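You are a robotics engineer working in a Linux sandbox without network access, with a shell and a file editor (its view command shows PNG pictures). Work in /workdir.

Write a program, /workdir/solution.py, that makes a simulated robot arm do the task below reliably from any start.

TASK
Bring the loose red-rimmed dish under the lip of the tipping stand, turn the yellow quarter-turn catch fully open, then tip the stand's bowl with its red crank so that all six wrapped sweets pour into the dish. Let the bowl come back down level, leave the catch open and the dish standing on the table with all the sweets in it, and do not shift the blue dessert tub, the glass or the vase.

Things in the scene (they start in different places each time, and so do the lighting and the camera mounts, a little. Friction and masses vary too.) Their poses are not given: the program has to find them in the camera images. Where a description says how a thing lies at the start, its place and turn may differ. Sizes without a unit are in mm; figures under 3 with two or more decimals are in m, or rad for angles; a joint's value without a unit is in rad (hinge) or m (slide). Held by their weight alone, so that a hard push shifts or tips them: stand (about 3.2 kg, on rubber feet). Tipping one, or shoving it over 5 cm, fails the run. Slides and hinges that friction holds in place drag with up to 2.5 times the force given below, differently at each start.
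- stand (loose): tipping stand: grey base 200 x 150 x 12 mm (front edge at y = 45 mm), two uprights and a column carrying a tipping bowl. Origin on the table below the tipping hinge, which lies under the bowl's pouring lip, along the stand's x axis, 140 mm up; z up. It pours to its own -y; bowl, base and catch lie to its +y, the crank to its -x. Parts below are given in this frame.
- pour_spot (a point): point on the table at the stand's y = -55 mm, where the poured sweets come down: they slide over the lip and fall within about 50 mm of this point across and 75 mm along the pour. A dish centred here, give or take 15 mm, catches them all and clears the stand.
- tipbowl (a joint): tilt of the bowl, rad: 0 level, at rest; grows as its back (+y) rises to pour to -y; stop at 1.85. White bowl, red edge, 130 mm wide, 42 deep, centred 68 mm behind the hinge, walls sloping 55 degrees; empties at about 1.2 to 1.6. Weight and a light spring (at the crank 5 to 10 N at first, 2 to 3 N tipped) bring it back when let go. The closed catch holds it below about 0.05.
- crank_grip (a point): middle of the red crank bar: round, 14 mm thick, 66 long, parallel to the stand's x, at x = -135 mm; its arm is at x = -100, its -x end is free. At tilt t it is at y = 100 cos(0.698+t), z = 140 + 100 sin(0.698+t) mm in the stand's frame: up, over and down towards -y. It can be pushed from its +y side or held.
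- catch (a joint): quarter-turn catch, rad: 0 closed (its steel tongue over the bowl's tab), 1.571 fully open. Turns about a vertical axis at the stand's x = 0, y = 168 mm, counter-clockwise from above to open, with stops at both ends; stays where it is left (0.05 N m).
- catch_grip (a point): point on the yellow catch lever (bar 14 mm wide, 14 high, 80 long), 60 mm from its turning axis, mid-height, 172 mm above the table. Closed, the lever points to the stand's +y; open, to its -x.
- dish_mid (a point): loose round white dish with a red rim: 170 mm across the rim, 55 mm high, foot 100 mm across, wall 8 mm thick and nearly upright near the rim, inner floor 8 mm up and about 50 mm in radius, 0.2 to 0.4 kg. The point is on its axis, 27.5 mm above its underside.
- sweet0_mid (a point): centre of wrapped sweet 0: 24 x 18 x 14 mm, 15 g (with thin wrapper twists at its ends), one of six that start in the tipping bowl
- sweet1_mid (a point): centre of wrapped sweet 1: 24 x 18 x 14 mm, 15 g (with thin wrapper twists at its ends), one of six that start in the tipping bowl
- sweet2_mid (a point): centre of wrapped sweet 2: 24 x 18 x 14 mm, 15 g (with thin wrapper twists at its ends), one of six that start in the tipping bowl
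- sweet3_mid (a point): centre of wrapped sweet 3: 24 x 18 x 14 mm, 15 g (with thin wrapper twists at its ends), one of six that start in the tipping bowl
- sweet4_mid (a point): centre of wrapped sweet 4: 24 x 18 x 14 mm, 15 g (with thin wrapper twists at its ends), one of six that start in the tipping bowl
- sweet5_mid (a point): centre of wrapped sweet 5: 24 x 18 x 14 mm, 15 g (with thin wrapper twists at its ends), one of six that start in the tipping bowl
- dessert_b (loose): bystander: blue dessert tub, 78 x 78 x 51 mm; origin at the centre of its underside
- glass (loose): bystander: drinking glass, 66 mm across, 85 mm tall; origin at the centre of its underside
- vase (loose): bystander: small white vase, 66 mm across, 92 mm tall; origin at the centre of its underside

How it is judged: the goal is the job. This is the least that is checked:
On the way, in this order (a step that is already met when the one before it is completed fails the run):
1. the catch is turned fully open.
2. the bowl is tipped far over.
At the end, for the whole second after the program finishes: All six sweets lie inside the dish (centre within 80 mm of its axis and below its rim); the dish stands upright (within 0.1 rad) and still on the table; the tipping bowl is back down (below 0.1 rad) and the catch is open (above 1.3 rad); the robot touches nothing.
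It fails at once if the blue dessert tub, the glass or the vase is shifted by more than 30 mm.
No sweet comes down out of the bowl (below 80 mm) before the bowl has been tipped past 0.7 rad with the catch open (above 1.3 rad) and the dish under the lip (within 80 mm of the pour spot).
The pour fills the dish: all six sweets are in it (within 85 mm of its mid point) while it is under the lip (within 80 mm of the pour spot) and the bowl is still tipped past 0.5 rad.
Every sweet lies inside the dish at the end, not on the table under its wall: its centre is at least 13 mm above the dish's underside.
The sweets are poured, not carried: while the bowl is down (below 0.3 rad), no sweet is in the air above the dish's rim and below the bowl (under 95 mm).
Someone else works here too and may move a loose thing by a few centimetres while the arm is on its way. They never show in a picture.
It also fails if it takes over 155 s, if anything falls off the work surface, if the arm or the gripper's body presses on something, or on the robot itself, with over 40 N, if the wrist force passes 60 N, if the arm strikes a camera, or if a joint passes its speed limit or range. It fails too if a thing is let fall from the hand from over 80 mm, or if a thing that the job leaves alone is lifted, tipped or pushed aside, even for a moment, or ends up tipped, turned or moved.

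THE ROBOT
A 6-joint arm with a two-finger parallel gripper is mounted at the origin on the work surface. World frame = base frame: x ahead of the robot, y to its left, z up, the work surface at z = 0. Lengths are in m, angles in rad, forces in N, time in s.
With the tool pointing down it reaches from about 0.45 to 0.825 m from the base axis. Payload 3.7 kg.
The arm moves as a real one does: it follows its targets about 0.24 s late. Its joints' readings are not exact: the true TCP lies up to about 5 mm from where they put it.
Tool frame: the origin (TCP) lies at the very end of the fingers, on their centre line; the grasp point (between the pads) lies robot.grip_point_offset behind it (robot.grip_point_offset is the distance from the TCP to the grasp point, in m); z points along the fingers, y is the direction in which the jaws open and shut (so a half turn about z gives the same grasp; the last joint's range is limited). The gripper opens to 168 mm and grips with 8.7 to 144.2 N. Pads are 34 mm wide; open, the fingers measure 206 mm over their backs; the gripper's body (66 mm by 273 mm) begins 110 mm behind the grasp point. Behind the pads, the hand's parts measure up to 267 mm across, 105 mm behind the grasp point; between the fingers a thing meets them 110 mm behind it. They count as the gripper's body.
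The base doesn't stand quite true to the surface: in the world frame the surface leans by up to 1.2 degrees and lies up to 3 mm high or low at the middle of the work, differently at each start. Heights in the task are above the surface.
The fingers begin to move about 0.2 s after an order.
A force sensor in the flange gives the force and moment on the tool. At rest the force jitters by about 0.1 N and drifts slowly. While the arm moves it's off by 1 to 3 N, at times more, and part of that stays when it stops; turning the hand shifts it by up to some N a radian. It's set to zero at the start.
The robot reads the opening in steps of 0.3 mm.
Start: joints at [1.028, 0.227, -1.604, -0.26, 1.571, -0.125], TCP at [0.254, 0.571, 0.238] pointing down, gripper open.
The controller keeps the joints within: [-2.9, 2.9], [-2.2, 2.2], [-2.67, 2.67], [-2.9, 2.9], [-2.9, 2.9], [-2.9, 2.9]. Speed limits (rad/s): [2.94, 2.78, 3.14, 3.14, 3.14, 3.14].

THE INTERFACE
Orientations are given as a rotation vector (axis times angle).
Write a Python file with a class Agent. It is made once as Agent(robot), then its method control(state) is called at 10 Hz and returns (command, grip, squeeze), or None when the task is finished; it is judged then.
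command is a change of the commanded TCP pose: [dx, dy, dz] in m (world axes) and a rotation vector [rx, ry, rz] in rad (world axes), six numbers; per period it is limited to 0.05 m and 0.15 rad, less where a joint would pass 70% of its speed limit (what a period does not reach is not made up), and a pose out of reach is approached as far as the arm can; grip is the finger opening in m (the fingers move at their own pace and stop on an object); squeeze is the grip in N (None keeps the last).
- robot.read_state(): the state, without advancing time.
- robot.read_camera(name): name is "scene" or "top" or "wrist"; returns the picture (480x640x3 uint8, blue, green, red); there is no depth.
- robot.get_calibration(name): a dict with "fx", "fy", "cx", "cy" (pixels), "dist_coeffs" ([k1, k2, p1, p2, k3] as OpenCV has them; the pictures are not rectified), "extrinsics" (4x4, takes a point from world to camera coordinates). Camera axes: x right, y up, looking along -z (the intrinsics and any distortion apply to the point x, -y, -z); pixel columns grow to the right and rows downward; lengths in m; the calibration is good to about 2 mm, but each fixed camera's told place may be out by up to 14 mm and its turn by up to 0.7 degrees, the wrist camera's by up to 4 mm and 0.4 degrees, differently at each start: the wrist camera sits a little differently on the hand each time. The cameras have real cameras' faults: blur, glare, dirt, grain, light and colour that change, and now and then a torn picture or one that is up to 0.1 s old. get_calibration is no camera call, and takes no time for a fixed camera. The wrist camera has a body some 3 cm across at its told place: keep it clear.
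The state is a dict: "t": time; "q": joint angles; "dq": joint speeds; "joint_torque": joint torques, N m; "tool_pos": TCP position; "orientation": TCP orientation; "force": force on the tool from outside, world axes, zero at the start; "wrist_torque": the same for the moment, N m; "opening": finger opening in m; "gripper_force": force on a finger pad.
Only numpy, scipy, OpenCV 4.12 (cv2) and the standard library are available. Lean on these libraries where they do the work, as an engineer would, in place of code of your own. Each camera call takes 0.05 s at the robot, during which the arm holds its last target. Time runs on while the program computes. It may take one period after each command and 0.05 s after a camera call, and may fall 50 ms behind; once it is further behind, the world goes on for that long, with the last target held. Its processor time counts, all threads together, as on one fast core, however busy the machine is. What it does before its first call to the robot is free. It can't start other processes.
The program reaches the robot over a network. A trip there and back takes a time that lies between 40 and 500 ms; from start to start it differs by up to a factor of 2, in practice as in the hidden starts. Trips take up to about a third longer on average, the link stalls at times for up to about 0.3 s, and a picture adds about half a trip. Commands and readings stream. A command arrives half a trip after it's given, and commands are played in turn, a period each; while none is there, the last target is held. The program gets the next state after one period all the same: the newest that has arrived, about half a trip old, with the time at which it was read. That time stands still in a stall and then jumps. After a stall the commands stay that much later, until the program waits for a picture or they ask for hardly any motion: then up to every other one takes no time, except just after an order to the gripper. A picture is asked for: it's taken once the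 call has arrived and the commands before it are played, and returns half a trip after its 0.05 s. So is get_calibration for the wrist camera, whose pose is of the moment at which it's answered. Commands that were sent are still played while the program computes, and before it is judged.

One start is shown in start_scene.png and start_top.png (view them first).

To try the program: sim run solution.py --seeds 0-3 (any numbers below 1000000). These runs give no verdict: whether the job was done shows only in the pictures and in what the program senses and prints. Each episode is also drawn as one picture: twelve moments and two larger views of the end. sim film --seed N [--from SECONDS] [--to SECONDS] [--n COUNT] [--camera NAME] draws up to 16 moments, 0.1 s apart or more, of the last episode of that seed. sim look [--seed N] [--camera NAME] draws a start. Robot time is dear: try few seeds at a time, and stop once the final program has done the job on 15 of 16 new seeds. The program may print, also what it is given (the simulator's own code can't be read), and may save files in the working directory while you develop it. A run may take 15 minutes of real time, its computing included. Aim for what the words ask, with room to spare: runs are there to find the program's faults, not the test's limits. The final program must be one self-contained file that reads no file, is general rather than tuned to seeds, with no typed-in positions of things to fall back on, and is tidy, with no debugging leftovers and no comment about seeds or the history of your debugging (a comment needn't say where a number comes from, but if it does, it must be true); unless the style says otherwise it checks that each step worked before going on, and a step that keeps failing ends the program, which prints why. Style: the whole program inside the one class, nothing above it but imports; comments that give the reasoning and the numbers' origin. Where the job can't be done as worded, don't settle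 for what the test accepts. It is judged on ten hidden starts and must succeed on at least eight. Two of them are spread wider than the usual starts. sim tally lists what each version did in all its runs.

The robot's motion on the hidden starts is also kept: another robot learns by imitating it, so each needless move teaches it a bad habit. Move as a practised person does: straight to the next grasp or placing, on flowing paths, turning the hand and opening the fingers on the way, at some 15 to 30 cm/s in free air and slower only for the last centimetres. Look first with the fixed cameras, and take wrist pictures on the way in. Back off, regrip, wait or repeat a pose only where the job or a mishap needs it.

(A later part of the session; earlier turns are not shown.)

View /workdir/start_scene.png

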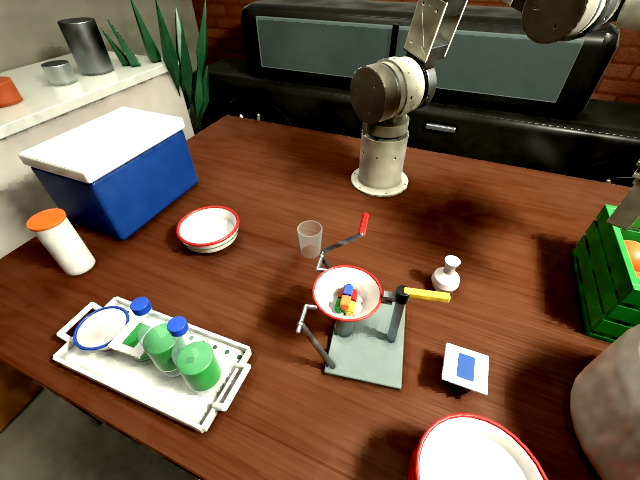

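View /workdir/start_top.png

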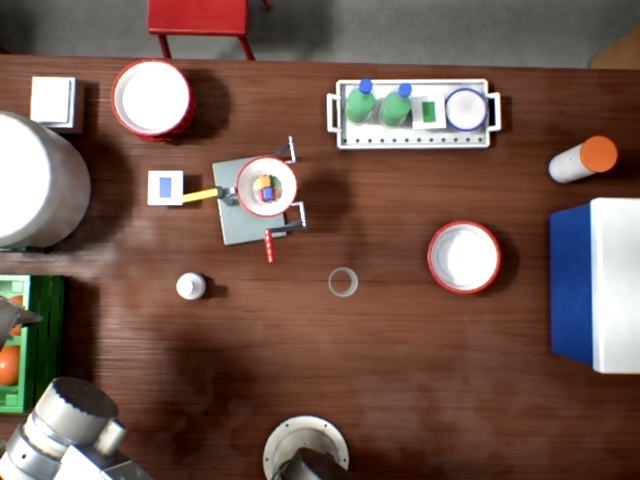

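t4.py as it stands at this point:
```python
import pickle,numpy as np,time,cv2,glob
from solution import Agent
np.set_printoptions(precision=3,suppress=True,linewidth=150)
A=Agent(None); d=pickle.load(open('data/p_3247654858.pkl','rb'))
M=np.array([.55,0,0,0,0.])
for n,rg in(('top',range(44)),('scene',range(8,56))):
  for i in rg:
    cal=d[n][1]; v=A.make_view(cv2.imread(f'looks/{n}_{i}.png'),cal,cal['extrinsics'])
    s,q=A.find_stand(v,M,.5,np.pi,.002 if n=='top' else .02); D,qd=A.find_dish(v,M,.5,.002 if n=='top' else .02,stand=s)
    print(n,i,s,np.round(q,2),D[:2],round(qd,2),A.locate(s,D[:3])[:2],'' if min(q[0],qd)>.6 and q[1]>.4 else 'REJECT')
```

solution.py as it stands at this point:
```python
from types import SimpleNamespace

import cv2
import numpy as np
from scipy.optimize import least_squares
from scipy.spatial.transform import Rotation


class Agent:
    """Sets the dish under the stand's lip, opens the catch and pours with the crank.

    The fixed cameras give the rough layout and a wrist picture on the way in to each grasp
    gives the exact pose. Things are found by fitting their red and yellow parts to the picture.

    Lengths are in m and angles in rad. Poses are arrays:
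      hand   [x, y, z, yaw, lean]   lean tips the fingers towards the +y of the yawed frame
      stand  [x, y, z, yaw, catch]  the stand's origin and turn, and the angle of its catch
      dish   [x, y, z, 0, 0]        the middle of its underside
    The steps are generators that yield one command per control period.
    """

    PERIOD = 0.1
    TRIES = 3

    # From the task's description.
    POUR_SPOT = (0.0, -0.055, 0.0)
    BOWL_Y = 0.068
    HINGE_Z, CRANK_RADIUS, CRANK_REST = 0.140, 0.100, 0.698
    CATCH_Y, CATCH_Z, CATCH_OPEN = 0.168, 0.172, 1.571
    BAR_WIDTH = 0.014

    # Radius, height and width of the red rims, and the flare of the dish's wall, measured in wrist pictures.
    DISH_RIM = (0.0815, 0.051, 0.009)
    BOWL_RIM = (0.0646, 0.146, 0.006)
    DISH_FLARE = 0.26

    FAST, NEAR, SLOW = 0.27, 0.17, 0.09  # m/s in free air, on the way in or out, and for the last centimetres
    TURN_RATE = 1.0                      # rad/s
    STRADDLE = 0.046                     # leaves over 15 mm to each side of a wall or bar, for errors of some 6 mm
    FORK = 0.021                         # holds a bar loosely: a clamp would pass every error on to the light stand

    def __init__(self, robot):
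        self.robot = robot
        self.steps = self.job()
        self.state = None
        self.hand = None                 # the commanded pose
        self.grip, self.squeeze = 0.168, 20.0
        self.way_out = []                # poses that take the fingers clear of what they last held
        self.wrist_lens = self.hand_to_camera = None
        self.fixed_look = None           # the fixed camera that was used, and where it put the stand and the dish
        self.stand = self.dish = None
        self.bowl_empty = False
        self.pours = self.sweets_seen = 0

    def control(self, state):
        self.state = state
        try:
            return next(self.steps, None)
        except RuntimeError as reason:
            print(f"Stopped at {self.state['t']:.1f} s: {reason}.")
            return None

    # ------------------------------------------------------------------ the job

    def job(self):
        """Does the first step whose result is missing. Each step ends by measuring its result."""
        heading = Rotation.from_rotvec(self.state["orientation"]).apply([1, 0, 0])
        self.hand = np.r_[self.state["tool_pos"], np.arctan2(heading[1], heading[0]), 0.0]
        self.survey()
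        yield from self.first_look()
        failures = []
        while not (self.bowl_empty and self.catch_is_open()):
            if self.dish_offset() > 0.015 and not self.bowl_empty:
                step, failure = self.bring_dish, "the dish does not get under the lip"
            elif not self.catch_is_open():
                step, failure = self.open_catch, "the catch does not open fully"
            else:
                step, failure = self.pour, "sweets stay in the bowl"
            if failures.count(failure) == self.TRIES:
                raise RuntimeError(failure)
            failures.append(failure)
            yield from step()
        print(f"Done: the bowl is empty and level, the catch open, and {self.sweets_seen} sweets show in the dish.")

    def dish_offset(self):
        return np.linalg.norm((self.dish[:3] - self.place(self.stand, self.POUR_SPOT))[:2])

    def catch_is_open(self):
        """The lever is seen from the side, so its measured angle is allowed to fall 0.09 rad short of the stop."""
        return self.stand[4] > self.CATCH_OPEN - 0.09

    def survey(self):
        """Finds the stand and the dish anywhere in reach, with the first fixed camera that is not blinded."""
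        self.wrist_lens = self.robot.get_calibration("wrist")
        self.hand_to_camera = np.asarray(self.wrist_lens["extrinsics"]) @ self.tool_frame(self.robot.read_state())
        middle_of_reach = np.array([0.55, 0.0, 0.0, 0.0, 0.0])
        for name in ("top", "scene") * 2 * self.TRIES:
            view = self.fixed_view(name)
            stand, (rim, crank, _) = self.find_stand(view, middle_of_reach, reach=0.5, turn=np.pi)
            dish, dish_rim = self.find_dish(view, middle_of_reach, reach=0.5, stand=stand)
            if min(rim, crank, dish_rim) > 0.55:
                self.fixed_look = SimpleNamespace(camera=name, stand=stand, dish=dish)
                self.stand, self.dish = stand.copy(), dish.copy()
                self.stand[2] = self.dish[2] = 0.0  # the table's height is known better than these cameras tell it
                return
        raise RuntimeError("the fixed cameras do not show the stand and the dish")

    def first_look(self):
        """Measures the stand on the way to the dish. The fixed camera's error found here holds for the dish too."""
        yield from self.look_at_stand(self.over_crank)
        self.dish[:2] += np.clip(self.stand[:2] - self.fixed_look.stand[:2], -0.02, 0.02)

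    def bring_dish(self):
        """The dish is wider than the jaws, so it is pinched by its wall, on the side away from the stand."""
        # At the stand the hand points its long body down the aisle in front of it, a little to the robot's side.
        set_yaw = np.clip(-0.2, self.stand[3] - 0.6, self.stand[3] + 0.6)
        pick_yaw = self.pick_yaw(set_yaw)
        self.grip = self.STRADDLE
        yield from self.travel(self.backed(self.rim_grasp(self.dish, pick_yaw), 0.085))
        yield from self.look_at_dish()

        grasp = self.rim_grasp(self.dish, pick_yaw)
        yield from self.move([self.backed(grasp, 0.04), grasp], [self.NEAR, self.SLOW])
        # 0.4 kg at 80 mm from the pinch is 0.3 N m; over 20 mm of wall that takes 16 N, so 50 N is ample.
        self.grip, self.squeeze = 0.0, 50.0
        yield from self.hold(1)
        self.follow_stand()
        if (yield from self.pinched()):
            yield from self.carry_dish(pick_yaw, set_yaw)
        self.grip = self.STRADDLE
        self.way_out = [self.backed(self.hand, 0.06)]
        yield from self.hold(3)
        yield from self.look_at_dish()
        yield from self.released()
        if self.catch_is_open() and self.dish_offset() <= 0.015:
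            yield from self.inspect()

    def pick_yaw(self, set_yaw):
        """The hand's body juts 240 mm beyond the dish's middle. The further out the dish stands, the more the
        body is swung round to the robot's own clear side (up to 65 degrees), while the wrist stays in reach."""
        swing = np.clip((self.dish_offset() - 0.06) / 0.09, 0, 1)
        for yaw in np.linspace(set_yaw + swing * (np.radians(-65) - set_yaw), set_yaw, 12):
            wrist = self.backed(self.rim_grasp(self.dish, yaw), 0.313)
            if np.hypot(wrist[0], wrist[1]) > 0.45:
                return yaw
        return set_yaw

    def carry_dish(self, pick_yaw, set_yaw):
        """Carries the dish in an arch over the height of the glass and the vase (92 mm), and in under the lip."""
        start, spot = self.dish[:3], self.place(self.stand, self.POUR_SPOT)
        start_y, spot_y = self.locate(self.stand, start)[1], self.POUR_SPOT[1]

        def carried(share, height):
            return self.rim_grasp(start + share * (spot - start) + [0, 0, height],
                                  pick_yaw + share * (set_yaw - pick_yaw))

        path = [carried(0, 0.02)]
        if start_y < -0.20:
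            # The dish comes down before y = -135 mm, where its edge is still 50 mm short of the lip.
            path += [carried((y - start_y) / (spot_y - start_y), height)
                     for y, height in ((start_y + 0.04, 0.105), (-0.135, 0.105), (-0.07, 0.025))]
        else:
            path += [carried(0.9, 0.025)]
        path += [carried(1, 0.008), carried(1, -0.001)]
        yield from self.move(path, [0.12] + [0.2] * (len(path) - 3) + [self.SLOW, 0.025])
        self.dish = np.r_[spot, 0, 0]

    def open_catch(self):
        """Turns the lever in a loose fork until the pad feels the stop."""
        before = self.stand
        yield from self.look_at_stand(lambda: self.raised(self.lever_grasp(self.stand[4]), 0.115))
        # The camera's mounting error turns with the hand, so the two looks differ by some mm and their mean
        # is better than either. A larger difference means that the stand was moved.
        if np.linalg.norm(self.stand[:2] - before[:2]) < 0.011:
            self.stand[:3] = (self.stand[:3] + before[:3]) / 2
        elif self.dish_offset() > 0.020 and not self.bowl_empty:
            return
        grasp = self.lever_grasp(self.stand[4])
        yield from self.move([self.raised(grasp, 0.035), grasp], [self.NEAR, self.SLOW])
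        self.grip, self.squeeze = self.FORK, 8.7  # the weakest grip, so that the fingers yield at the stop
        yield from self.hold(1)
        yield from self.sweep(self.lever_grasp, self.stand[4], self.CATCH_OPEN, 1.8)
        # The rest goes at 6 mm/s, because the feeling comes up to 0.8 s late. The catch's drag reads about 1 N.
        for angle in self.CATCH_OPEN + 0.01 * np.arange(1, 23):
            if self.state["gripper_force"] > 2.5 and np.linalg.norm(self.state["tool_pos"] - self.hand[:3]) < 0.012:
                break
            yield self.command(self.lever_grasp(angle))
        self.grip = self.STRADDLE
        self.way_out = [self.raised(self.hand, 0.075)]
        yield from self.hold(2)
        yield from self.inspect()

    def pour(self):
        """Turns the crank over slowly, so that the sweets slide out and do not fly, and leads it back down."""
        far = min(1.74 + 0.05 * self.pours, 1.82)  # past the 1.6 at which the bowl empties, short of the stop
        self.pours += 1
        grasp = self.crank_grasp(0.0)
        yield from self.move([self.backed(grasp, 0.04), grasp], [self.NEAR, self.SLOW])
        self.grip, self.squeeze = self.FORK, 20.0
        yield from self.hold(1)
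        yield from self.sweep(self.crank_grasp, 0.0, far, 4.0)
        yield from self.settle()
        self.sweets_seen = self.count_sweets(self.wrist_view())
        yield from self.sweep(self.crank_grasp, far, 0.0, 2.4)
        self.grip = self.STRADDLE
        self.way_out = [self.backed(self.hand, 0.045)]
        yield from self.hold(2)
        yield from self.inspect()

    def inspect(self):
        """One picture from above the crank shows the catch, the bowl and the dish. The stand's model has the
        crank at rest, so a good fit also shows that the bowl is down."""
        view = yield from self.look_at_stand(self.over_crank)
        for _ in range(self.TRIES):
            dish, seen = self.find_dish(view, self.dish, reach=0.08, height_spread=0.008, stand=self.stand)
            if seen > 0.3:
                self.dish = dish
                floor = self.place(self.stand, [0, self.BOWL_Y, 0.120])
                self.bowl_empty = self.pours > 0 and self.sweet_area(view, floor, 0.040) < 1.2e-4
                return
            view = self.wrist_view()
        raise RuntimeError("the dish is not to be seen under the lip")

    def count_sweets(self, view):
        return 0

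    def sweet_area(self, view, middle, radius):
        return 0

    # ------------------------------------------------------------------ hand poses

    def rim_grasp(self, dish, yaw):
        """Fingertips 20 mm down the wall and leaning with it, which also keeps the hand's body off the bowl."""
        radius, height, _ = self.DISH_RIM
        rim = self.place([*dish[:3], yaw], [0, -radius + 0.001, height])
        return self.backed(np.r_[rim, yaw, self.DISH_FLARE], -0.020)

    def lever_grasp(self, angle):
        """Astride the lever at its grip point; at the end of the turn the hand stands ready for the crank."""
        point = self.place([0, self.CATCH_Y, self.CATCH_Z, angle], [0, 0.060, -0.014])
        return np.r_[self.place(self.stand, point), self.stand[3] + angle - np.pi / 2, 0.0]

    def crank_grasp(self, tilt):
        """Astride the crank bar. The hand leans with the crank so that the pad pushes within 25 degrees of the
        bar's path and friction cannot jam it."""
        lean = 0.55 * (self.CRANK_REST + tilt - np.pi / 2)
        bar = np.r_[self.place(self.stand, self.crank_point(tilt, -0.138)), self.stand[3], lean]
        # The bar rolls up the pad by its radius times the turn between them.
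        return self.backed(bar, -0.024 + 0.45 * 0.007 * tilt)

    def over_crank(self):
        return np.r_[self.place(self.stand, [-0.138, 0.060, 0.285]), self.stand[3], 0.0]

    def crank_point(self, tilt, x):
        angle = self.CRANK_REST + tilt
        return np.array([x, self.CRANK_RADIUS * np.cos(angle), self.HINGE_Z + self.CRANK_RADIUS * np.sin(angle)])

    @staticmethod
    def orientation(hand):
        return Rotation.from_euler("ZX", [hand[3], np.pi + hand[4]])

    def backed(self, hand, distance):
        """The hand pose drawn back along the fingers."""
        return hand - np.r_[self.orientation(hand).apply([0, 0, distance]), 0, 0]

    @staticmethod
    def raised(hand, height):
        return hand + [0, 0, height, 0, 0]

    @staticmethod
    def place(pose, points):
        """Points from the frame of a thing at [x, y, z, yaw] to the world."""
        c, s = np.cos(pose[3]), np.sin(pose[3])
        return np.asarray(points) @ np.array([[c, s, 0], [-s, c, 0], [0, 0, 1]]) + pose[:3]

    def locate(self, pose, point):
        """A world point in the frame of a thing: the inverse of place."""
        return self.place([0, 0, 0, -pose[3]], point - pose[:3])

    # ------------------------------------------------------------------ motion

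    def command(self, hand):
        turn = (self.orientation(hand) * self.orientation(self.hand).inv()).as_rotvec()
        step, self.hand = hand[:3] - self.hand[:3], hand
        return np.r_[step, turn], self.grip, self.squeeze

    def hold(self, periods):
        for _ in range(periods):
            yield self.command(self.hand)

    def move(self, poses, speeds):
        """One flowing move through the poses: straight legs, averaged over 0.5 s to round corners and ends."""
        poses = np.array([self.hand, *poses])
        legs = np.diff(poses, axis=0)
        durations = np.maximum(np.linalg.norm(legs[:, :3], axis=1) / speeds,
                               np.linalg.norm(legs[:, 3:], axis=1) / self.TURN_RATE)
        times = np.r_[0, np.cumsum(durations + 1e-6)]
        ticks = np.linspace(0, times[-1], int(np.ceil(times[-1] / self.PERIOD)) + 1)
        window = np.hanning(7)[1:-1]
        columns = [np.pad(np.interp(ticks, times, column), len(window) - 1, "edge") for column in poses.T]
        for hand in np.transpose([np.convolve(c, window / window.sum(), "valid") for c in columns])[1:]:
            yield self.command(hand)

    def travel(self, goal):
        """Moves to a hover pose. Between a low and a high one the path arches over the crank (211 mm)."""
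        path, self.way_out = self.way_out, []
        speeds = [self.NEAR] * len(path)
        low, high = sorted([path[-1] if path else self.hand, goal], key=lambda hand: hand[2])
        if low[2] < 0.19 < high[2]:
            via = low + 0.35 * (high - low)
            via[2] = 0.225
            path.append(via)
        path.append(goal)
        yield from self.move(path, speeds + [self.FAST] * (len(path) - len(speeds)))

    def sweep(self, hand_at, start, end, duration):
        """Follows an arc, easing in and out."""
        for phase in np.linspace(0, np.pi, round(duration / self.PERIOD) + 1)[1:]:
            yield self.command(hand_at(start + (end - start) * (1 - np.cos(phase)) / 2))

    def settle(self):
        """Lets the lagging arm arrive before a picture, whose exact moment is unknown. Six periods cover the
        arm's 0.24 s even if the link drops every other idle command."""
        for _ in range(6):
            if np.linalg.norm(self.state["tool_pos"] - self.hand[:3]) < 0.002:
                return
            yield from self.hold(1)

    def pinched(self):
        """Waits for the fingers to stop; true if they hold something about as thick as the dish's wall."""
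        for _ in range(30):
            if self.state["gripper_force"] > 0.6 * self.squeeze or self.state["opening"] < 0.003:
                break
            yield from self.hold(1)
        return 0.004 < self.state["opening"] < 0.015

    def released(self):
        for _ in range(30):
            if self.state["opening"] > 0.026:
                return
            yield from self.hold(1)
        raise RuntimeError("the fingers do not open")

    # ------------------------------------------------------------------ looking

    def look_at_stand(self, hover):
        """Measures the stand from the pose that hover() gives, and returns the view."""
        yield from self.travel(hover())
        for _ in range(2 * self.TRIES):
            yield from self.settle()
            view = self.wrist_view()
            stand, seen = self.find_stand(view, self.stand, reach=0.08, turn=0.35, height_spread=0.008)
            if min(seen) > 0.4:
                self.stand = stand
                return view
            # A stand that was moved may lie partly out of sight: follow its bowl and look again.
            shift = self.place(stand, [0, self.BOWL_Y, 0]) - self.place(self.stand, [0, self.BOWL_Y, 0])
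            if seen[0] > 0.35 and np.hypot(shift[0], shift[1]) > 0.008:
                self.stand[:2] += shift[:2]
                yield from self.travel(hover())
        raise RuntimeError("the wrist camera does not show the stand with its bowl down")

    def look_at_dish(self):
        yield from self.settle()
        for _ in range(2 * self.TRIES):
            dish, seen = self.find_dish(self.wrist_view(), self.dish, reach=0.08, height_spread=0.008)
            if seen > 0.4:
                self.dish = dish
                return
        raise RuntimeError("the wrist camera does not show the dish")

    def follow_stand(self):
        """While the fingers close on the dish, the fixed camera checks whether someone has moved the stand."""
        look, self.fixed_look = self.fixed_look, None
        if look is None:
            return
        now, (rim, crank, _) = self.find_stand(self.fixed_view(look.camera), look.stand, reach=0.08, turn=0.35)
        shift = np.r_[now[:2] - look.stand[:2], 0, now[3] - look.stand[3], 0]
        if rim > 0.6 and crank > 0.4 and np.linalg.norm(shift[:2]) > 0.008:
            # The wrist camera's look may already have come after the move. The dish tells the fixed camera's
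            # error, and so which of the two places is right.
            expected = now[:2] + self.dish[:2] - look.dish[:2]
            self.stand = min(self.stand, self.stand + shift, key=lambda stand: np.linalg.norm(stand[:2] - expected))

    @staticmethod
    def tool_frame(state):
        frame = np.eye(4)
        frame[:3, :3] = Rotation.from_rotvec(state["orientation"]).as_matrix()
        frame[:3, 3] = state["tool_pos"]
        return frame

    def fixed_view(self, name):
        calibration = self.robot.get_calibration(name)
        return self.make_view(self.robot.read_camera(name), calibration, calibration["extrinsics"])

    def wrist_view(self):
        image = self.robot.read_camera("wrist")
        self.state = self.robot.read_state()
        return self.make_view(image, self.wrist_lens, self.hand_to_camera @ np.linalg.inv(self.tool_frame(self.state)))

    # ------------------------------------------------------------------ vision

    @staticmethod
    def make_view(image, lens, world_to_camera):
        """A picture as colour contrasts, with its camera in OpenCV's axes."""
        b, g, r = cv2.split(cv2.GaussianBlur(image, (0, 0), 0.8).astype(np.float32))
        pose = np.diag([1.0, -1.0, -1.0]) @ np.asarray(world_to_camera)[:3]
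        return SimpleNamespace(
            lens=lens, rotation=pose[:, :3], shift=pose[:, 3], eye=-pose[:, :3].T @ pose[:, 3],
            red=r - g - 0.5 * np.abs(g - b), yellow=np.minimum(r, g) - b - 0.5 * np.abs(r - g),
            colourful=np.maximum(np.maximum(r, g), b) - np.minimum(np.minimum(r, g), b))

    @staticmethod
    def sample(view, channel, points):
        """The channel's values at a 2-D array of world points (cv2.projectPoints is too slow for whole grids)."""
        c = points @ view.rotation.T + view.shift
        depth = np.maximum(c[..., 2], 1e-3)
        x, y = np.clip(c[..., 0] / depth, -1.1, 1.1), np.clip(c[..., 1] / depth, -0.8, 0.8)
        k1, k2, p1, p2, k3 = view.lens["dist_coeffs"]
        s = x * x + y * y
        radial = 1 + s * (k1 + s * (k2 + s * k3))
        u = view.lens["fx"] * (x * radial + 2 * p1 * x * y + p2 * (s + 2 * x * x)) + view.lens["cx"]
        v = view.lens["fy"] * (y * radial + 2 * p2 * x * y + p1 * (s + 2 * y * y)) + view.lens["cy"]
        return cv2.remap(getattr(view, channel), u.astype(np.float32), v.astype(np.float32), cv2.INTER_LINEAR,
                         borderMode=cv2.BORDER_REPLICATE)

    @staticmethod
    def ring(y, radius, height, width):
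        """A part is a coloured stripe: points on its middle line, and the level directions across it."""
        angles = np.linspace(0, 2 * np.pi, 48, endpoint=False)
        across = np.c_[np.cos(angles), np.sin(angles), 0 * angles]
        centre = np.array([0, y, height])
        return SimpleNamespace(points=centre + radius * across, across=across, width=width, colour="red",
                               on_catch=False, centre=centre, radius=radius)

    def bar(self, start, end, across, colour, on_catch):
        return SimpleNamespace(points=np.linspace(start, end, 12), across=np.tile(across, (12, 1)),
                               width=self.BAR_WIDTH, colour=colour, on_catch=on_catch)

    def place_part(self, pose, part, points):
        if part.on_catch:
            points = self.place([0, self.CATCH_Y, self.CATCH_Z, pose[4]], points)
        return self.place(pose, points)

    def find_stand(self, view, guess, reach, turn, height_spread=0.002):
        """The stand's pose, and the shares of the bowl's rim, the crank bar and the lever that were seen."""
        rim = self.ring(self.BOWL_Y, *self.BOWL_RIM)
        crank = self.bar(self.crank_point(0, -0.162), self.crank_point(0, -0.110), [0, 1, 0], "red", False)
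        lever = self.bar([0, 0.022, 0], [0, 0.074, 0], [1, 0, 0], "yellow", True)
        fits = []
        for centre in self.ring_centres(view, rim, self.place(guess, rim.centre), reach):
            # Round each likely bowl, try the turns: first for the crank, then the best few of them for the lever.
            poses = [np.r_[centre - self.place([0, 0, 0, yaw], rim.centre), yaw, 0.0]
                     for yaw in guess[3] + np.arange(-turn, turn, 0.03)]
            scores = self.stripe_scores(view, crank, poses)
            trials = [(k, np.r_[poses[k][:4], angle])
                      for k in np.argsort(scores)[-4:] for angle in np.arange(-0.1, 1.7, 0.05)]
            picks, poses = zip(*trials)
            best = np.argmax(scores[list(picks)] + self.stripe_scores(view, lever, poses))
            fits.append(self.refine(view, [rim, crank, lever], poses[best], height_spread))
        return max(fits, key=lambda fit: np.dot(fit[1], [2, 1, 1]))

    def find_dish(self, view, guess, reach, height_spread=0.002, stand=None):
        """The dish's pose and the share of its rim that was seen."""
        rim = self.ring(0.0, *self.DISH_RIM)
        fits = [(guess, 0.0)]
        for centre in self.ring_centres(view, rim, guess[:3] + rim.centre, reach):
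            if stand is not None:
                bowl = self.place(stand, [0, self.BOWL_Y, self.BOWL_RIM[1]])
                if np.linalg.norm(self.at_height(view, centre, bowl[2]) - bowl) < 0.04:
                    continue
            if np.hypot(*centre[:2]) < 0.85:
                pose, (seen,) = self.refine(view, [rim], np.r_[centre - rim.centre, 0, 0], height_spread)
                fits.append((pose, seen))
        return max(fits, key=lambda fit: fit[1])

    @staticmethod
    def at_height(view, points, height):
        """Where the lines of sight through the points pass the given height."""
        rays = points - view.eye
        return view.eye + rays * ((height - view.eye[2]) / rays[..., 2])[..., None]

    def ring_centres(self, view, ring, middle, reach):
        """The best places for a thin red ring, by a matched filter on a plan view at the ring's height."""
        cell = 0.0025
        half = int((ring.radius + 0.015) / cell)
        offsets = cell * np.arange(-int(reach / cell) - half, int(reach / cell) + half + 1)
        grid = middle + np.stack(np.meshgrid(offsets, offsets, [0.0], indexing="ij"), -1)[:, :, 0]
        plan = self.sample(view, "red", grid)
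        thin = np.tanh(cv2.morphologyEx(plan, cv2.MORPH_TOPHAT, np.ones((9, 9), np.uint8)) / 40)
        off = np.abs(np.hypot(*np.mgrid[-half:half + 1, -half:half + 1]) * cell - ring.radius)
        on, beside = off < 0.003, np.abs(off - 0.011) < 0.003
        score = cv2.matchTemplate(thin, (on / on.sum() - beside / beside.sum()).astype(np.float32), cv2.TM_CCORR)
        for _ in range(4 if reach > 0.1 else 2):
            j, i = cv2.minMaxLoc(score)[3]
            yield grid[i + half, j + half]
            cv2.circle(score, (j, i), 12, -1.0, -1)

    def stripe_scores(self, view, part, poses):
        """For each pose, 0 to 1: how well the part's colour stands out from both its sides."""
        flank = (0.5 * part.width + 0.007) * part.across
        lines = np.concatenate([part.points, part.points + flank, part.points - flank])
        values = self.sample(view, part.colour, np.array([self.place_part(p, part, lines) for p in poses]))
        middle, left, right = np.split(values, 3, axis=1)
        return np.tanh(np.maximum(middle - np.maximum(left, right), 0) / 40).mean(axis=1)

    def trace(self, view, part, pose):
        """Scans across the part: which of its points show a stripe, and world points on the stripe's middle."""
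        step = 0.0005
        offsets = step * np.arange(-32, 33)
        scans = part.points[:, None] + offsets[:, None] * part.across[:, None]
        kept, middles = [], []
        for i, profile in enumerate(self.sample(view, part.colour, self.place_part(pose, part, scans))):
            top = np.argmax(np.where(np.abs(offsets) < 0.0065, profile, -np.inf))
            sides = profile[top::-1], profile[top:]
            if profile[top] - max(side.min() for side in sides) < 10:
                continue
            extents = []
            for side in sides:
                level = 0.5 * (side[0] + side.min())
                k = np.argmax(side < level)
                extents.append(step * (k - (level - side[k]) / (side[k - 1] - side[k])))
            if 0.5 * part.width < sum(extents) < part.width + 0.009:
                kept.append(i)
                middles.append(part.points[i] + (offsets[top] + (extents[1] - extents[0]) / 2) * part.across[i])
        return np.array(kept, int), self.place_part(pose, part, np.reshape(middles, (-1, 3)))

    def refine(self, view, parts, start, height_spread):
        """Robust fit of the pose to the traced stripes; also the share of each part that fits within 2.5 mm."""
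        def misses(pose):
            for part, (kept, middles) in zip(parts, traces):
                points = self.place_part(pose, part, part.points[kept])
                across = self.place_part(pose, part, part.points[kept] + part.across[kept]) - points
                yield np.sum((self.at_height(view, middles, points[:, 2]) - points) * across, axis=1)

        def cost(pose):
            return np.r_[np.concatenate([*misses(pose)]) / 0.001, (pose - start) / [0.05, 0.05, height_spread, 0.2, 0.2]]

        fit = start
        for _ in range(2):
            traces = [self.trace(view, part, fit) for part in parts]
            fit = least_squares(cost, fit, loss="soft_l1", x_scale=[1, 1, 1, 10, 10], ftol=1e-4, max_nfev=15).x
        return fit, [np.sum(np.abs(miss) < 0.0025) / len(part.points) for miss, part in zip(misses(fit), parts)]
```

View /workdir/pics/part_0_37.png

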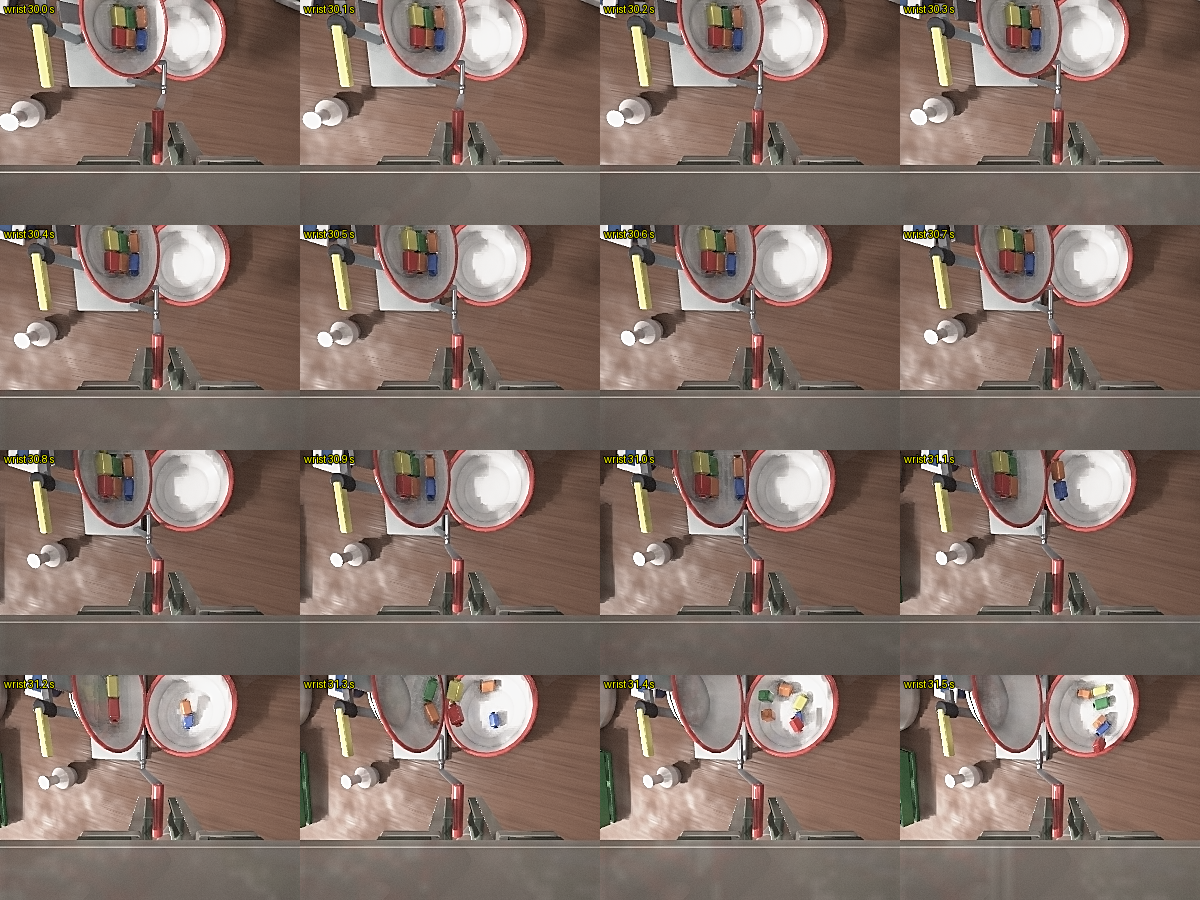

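```bash
cd /workdir; cat > ed.py <<'E'
s=open('solution.py').read()
def rep(a,b):
    global s
    assert s.count(a)==1,a
    s=s.replace(a,b)
rep("import numpy as np\n","import numpy as np\nfrom scipy.interpolate import PchipInterpolator\nfrom scipy.ndimage import grey_closing\n")
rep('''        yield from self.sweep(self.crank_grasp, 0.0, far, 4.0)
''','''        # Briskly to where the first sweets can leave, then at 0.13 rad/s: the flatter the wall they slide
        # down, the slower they land and the less they bounce.
        yield from self.sweep(self.crank_grasp, [0.0, 1.10, 1.58, far], [2.0, 3.7, 0.9])
''')
rep("self.sweep(self.crank_grasp, far, 0.0, 2.4)","self.sweep(self.crank_grasp, [far, 0.0], [2.3])")
rep("self.sweep(self.lever_grasp, self.stand[4], self.CATCH_OPEN, 1.8)","self.sweep(self.lever_grasp, [self.stand[4], self.CATCH_OPEN], [1.7])")
a=s.index("    def sweep("); b=s.index("    def settle")
s=s[:a]+'''    def sweep(self, hand_at, angles, durations):
        """Follows an arc through the angles. The end angles are repeated so that it starts and ends at rest."""
        times = np.cumsum([0.0, *durations])
        angle_at = PchipInterpolator([-1, *times, times[-1] + 1], [angles[0], *angles, angles[-1]])
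        for angle in angle_at(np.linspace(0, times[-1], round(times[-1] / self.PERIOD) + 1)[1:]):
            yield self.command(hand_at(angle))

'''+s[b:]
rep("carried(1, 0.008), carried(1, -0.001)]","carried(1, 0.009), carried(1, 0.001)]")
rep('''        for i, profile in enumerate(self.sample(view, part.colour, self.place_part(pose, part, scans))):
''','''        profiles = self.sample(view, part.colour, self.place_part(pose, part, scans))
        # Closing fills the white highlight that can run down the middle of a glossy part.
        for i, profile in enumerate(grey_closing(profiles, size=(1, int(0.8 * part.width / step) | 1))):
''')
a=s.index("        flank = (0.5 * part.width + 0.007)"); b=s.index("    def trace")
s=s[:a]+'''        flank = 0.5 * part.width + 0.007
        lines = np.concatenate([part.points + offset * part.across
                                for offset in (-flank, flank, -0.3 * part.width, 0.0, 0.3 * part.width)])
        values = self.sample(view, part.colour, np.array([self.place_part(p, part, lines) for p in poses]))
        values = values.reshape(len(poses), 5, -1)
        return np.tanh(np.maximum(values[:, 2:].mean(axis=1) - values[:, :2].max(axis=1), 0) / 40).mean(axis=1)

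'''+s[b:]
a=s.index("    def count_sweets"); b=s.index("    # ------------------------------------------------------------------ hand poses")
s=s[:a]+s[b:]
rep('''                floor = self.place(self.stand, [0, self.BOWL_Y, 0.120])
                self.bowl_empty = self.pours > 0 and self.sweet_area(view, floor, 0.040) < 1.2e-4
''','''                if self.pours:
                    self.bowl_empty = self.count_sweets(view, self.stand, self.ring(self.BOWL_Y, *self.BOWL_RIM)) == 0
''')
rep("self.count_sweets(self.wrist_view())","self.count_sweets(self.wrist_view(), self.dish, self.ring(0.0, *self.DISH_RIM))")
rep('''            lens=lens, rotation''','''            image=smooth, lens=lens, rotation''')
rep('''        b, g, r = cv2.split(cv2.GaussianBlur(image, (0, 0), 0.8).astype(np.float32))
''','''        smooth = cv2.GaussianBlur(image, (0, 0), 0.8).astype(np.float32)
        b, g, r = cv2.split(smooth)
''')
rep(''',
            colourful=np.maximum(np.maximum(r, g), b) - np.minimum(np.minimum(r, g), b))''',")")
rep('''    @staticmethod
    def at_height''','''    def count_sweets(self, view, pose, rim):
        """Counts the coloured patches inside the rim of the white bowl or dish."""
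        offsets = np.arange(-rim.radius, rim.radius, 0.001)
        grid = np.stack(np.meshgrid(offsets, offsets, [0.0]), -1)[:, :, 0]
        plan = cv2.GaussianBlur(self.sample(view, "image", self.place(pose, grid + rim.centre)), (0, 0), 1.0)
        chroma = plan - plan.mean(axis=2, keepdims=True)
        from_rim = rim.radius - np.linalg.norm(grid, axis=2)
        inside = from_rim > 0.013
        chroma -= np.median(chroma[inside], axis=0)
        strength = np.linalg.norm(chroma, axis=2)
        # Glare pales the sweets and the rim alike, so the rim sets the threshold.
        coloured = inside & (strength > 0.25 * np.percentile(strength[np.abs(from_rim) < 0.006], 80))
        # Touching sweets are parted where the hue changes.
        hue = chroma / (strength[..., None] + 1e-3)
        coloured &= np.linalg.norm(np.gradient(hue, axis=(0, 1)), axis=(0, 3)) < 0.06
        patches = cv2.morphologyEx(coloured.astype(np.uint8), cv2.MORPH_OPEN, np.ones((4, 4), np.uint8))
        self.dbg=(plan,patches)
        areas = cv2.connectedComponentsWithStats(patches, connectivity=4)[2][1:, cv2.CC_STAT_AREA]
        self.areas=areas
        return int(np.sum(areas > 50) + np.sum(areas > 500))

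    @staticmethod
    def at_height''')
open('solution.py','w').write(s)
E
python3 ed.py; python3 t4.py | grep -E "REJ|scene (25|39)"
cat > t5.py <<'E'
import pickle,glob,numpy as np,cv2,os,sys
from solution import Agent
np.set_printoptions(precision=4,suppress=True,linewidth=170)
A=Agent(None); rows=[]
for f in sorted(glob.glob('data/r_*'),key=os.path.getmtime)[-int(sys.argv[1]):]:
    log,P=pickle.load(open(f,'rb')); print(f); S=D=None; row=[]
    for i,p in enumerate(P):
        v=A.make_view(p['image'],p['lens'],p['w'])
        for kind,pose,seen,guess,k in p['fits']:
            r=getattr(A,'find_'+kind)(v,guess,**k)
            if kind=='stand': S=r[0]
            else: D=r[0]
            if len(sys.argv)>2 and (np.abs(r[0]-pose)[:3].max()>.0015 or np.abs(r[0]-pose)[3:].max()>.02 or np.min(r[1])<.6): print('  ',i,kind,r[0]-pose,np.round(seen,2),np.round(r[1],2))
        def show():
            a,b=A.dbg; a=a.astype(np.uint8); c=a.copy(); c[b==0]//=4; row.append(cv2.resize(np.vstack([a,c]),(160,320)))
        if not p['fits']:
            print('   dish',A.count_sweets(v,D,A.ring(0,*A.DISH_RIM)),A.areas); show()
        if len(p['fits'])==2 and 'turn' in p['fits'][0][4] and p['fits'][0][4]['turn']<1:
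            print('   bowl',A.count_sweets(v,S,A.ring(A.BOWL_Y,*A.BOWL_RIM)),A.areas); show()
    rows+=row
while len(rows)%12: rows.append(rows[0]*0)
cv2.imwrite('z.png',np.vstack([np.hstack(rows[i:i+12]) for i in range(0,len(rows),12)]))
E
python3 t5.py 6 v
```

View /workdir/z.png

```text
top 11 [ 0.602 -0.085  0.001 -0.236  0.392] [0.33 0.67 0.33] [ 0.44  -0.356] 0.75 [-0.094 -0.301] REJECT
scene 25 [ 0.567 -0.12  -0.045 -0.148  0.092] [0.96 1.   1.  ] [ 0.505 -0.271] 1.0 [-0.039 -0.159] 
scene 34 [ 0.567 -0.033 -0.004 -0.065 -0.114] [0.9  0.33 1.  ] [ 0.558 -0.212] 0.83 [ 0.002 -0.179] REJECT
scene 39 [ 0.594 -0.052 -0.038 -0.25   0.224] [0.96 1.   1.  ] [ 0.581 -0.255] 0.98 [ 0.037 -0.2  ] 
data/r_3247654858.pkl
   bowl 5 [139  40 336 255 147 148]
   dish 7 [370 345 506 252 211 419]
   bowl 0 []
data/r_184106127.pkl
   3 stand [ 0.0009 -0.0001 -0.0002  0.0123 -0.0355] [1. 1. 1.] [1. 1. 1.]
   bowl 8 [133  60 608 260 149 266  81]
   dish 8 [507 406 271 410 411 526]
   bowl 0 []
data/r_1319909486.pkl
   1 stand [-0.0006 -0.      0.     -0.0108  0.055 ] [0.71 0.75 0.75] [0.71 0.92 1.  ]
   5 stand [-0.002   0.0002 -0.0009 -0.0268  0.0988] [0.67 0.   0.  ] [0.67 1.   1.  ]
   6 stand [-0.003   0.0003 -0.0013 -0.0418  0.312 ] [0.67 0.17 0.17] [0.67 1.   1.  ]
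   7 stand [-0.0064  0.0002 -0.0007 -0.0931  0.4181] [0.67 0.   0.42] [0.65 1.   1.  ]
   8 stand [-0.0012  0.0004 -0.0014 -0.0135  0.1476] [0.69 0.08 0.25] [0.67 1.   1.  ]
   9 stand [-0.0044  0.0002 -0.0018 -0.0618  0.2613] [0.67 0.   0.25] [0.67 1.   1.  ]
   10 stand [-0.0022  0.0002 -0.0009 -0.0294  0.1005] [0.67 0.   0.  ] [0.67 1.   1.  ]
data/r_1886368169.pkl
   0 stand [ 0.0009  0.0002 -0.0003  0.0118 -0.0359] [1. 1. 1.] [1. 1. 1.]
   1 stand [ 0.0001  0.      0.0001 -0.0001  0.0154] [0.85 1.   1.  ] [0.85 0.   1.  ]
   3 stand [ 0.     -0.     -0.      0.001  -0.0656] [0.94 0.92 0.5 ] [0.92 1.   0.  ]
   5 stand [-0.0002 -0.0001  0.0002 -0.0044  0.0951] [0.71 0.75 0.58] [0.71 0.   1.  ]
   6 stand [-0.0056 -0.0009 -0.0018 -0.0862  0.1655] [0.85 0.75 0.92] [0.83 0.   0.25]
   bowl 7 [161  80 503 169  16 215 211]
   dish 5 [369 368  24 149 496 385]
   8 stand [ 0.0019  0.0002 -0.0022  0.0252 -0.0198] [0.85 0.75 0.83] [0.83 0.   0.08]
   bowl 0 []
data/r_3007575530.pkl
   bowl 7 [559 110  24 267 381 186 134]
   dish 7 [394 230 363 710 471 311]
   bowl 0 []
data/r_2583051834.pkl
   0 stand [-0.0004 -0.0001 -0.     -0.0087  0.1567] [0.19 0.83 0.08] [0.19 0.92 0.  ]
   0 dish [ 0.      0.0006  0.0033 -0.0188  0.    ] 0.79 0.73
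   bowl 8 [128  79 267 294 217 145  61  62]
   dish 7 [503 837 247 585]
   bowl 0 []
```

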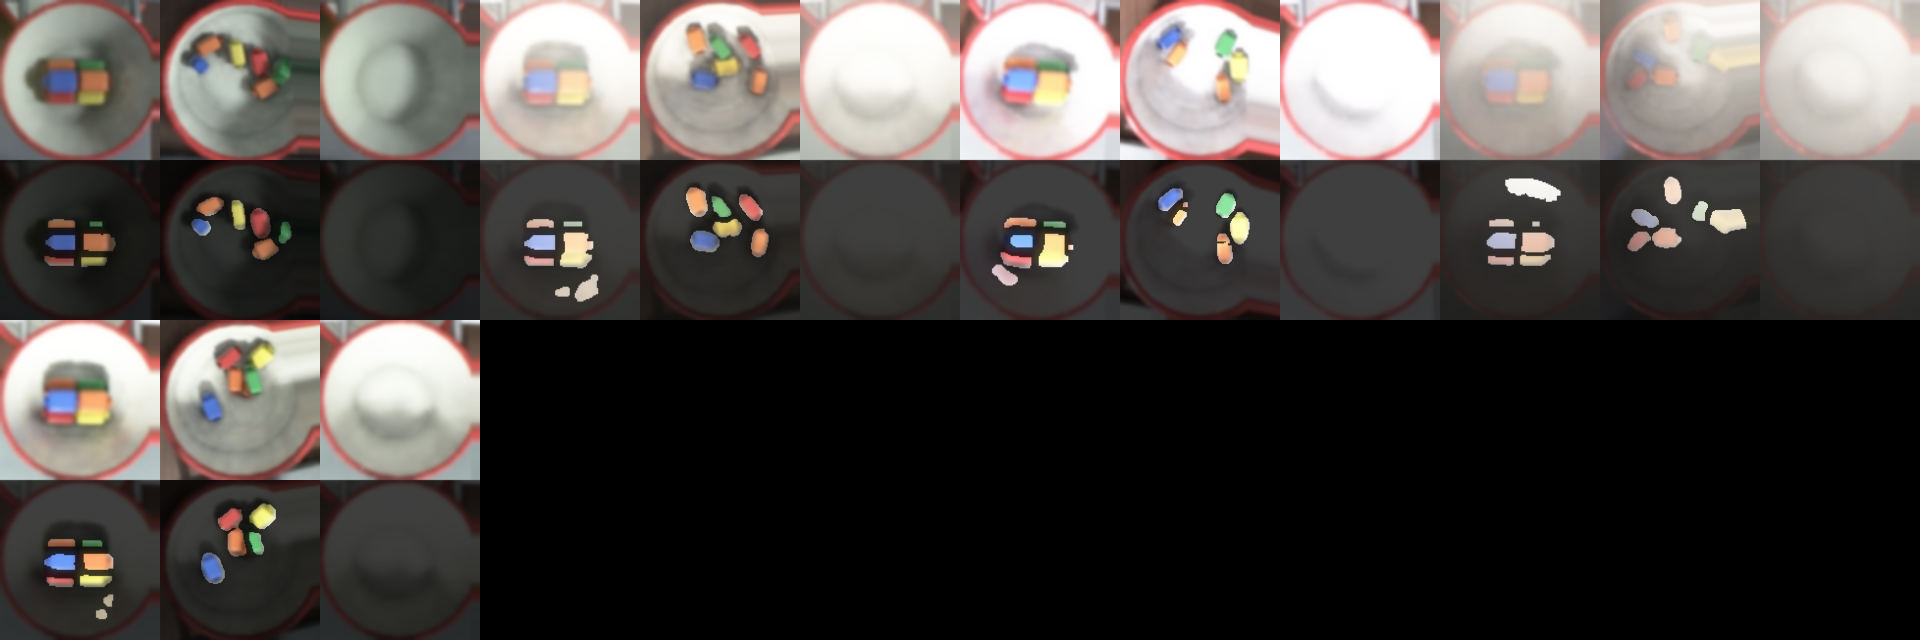

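```bash
cd /workdir; cat > t6.py <<'E'
import pickle,numpy as np
from solution import Agent
np.set_printoptions(precision=0,suppress=True,linewidth=200)
A=Agent(None)
crank = A.bar(A.crank_point(0, -0.162), A.crank_point(0, -0.110), [0, 1, 0], "red", False)
lever = A.bar([0, 0.022, 0], [0, 0.074, 0], [1, 0, 0], "yellow", True)
for h,i,S in((1886368169,6,[0.6206,0.0467,-0.0008,0.1768,1.5373]),(1886368169,5,[0.6185,0.0488,-0.0016,0.1737,.16]),(1319909486,5,[.628,-.0249,.0084,-.03,.149])):
    p=pickle.load(open(f'data/r_{h}.pkl','rb'))[1][i]; v=A.make_view(p['image'],p['lens'],p['w'])
    for part in (crank,lever):
        o=np.arange(-16,17)*.001
        print(A.sample(v,part.colour,A.place_part(np.array(S),part,part.points[:,None]+o[:,None]*part.across[:,None]))[[2,9]])
E
python3 t6.py
```

```text
[[ 37.  38.  38.  38.  38.  38.  38.  39.  39.  42.  48.  60.  80. 102. 121. 131. 131. 123. 110.  90.  60.  26.   7.   3.   9.  31.  57.  62.  49.  30.  14.   4.  -1.]
 [ 39.  39.  39.  38.  39.  39.  38.  39.  39.  42.  49.  61.  82. 106. 125. 134. 133. 123. 105.  83.  57.  38.  34.  47.  64.  74.  74.  67.  56.  46.  42.  39.  40.]]
[[-2. -1. -3. -4. -3.  1.  8. 22. 38. 55. 69. 81. 87. 86. 80. 72. 65. 61. 58. 55. 53. 51. 52. 55. 56. 43. 24.  8. -1. -3. -4. -4. -4.]
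 [-1. -3. -4. -4. -0.  7. 18. 34. 50. 66. 77. 82. 79. 70. 61. 55. 50. 47. 44. 41. 39. 40. 44. 45. 36. 19.  5. -2. -5. -5. -6. -6. -6.]]
[[ 37.  38.  37.  38.  38.  38.  37.  37.  38.  38.  40.  49.  70.  99. 127. 141. 141. 134. 123. 109.  85.  55.  33.  32.  51.  73.  85.  82.  66.  50.  41.  39.  38.]
 [ 37.  37.  38.  38.  38.  38.  38.  38.  38.  39.  42.  55.  81. 112. 136. 140. 134. 123. 106.  77.  37.  12.   7.  19.  48.  77.  88.  80.  64.  49.  41.  39.  39.]]
[[-6. -6. -5. -4. -4. -3.  3. 17. 38. 59. 68. 65. 56. 49. 46. 46. 47. 48. 52. 57. 65. 76. 82. 77. 58. 34. 13.  1. -2. -3. -3. -3. -3.]
 [-4. -4. -4. -4. -4. -3.  5. 19. 38. 54. 58. 51. 40. 33. 29. 29. 30. 31. 35. 40. 49. 62. 72. 72. 56. 33. 14.  2. -3. -4. -4. -4. -4.]]
[[ 50.  50.  51.  50.  49.  50.  51.  57.  72. 101. 129. 140. 131. 108.  89.  79.  77.  75.  75.  83.  97. 108. 110.  99.  78.  59.  50.  49.  49.  48.  49.  49.  49.]
 [  8.   7.   6.   9.  16.  29.  42.  53.  70.  96. 121. 129. 114.  89.  68.  58.  52.  42.  40.  58.  84. 105. 110. 103.  83.  65.  54.  51.  51.  51.  50.  51.  51.]]
[[-15. -15. -15. -14.  -9.   4.  25.  45.  52.  47.  37.  28.  24.  22.  21.  21.  22.  24.  29.  38.  51.  59.  57.  39.  16.  -2. -12. -14. -14. -14. -14. -15. -14.]
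 [-10. -10. -11. -12. -11.  -7.   2.  18.  35.  45.  41.  32.  23.  18.  14.  13.  13.  14.  16.  21.  29.  41.  53.  58.  47.  25.   5.  -6. -10. -12. -12. -12. -12.]]
```

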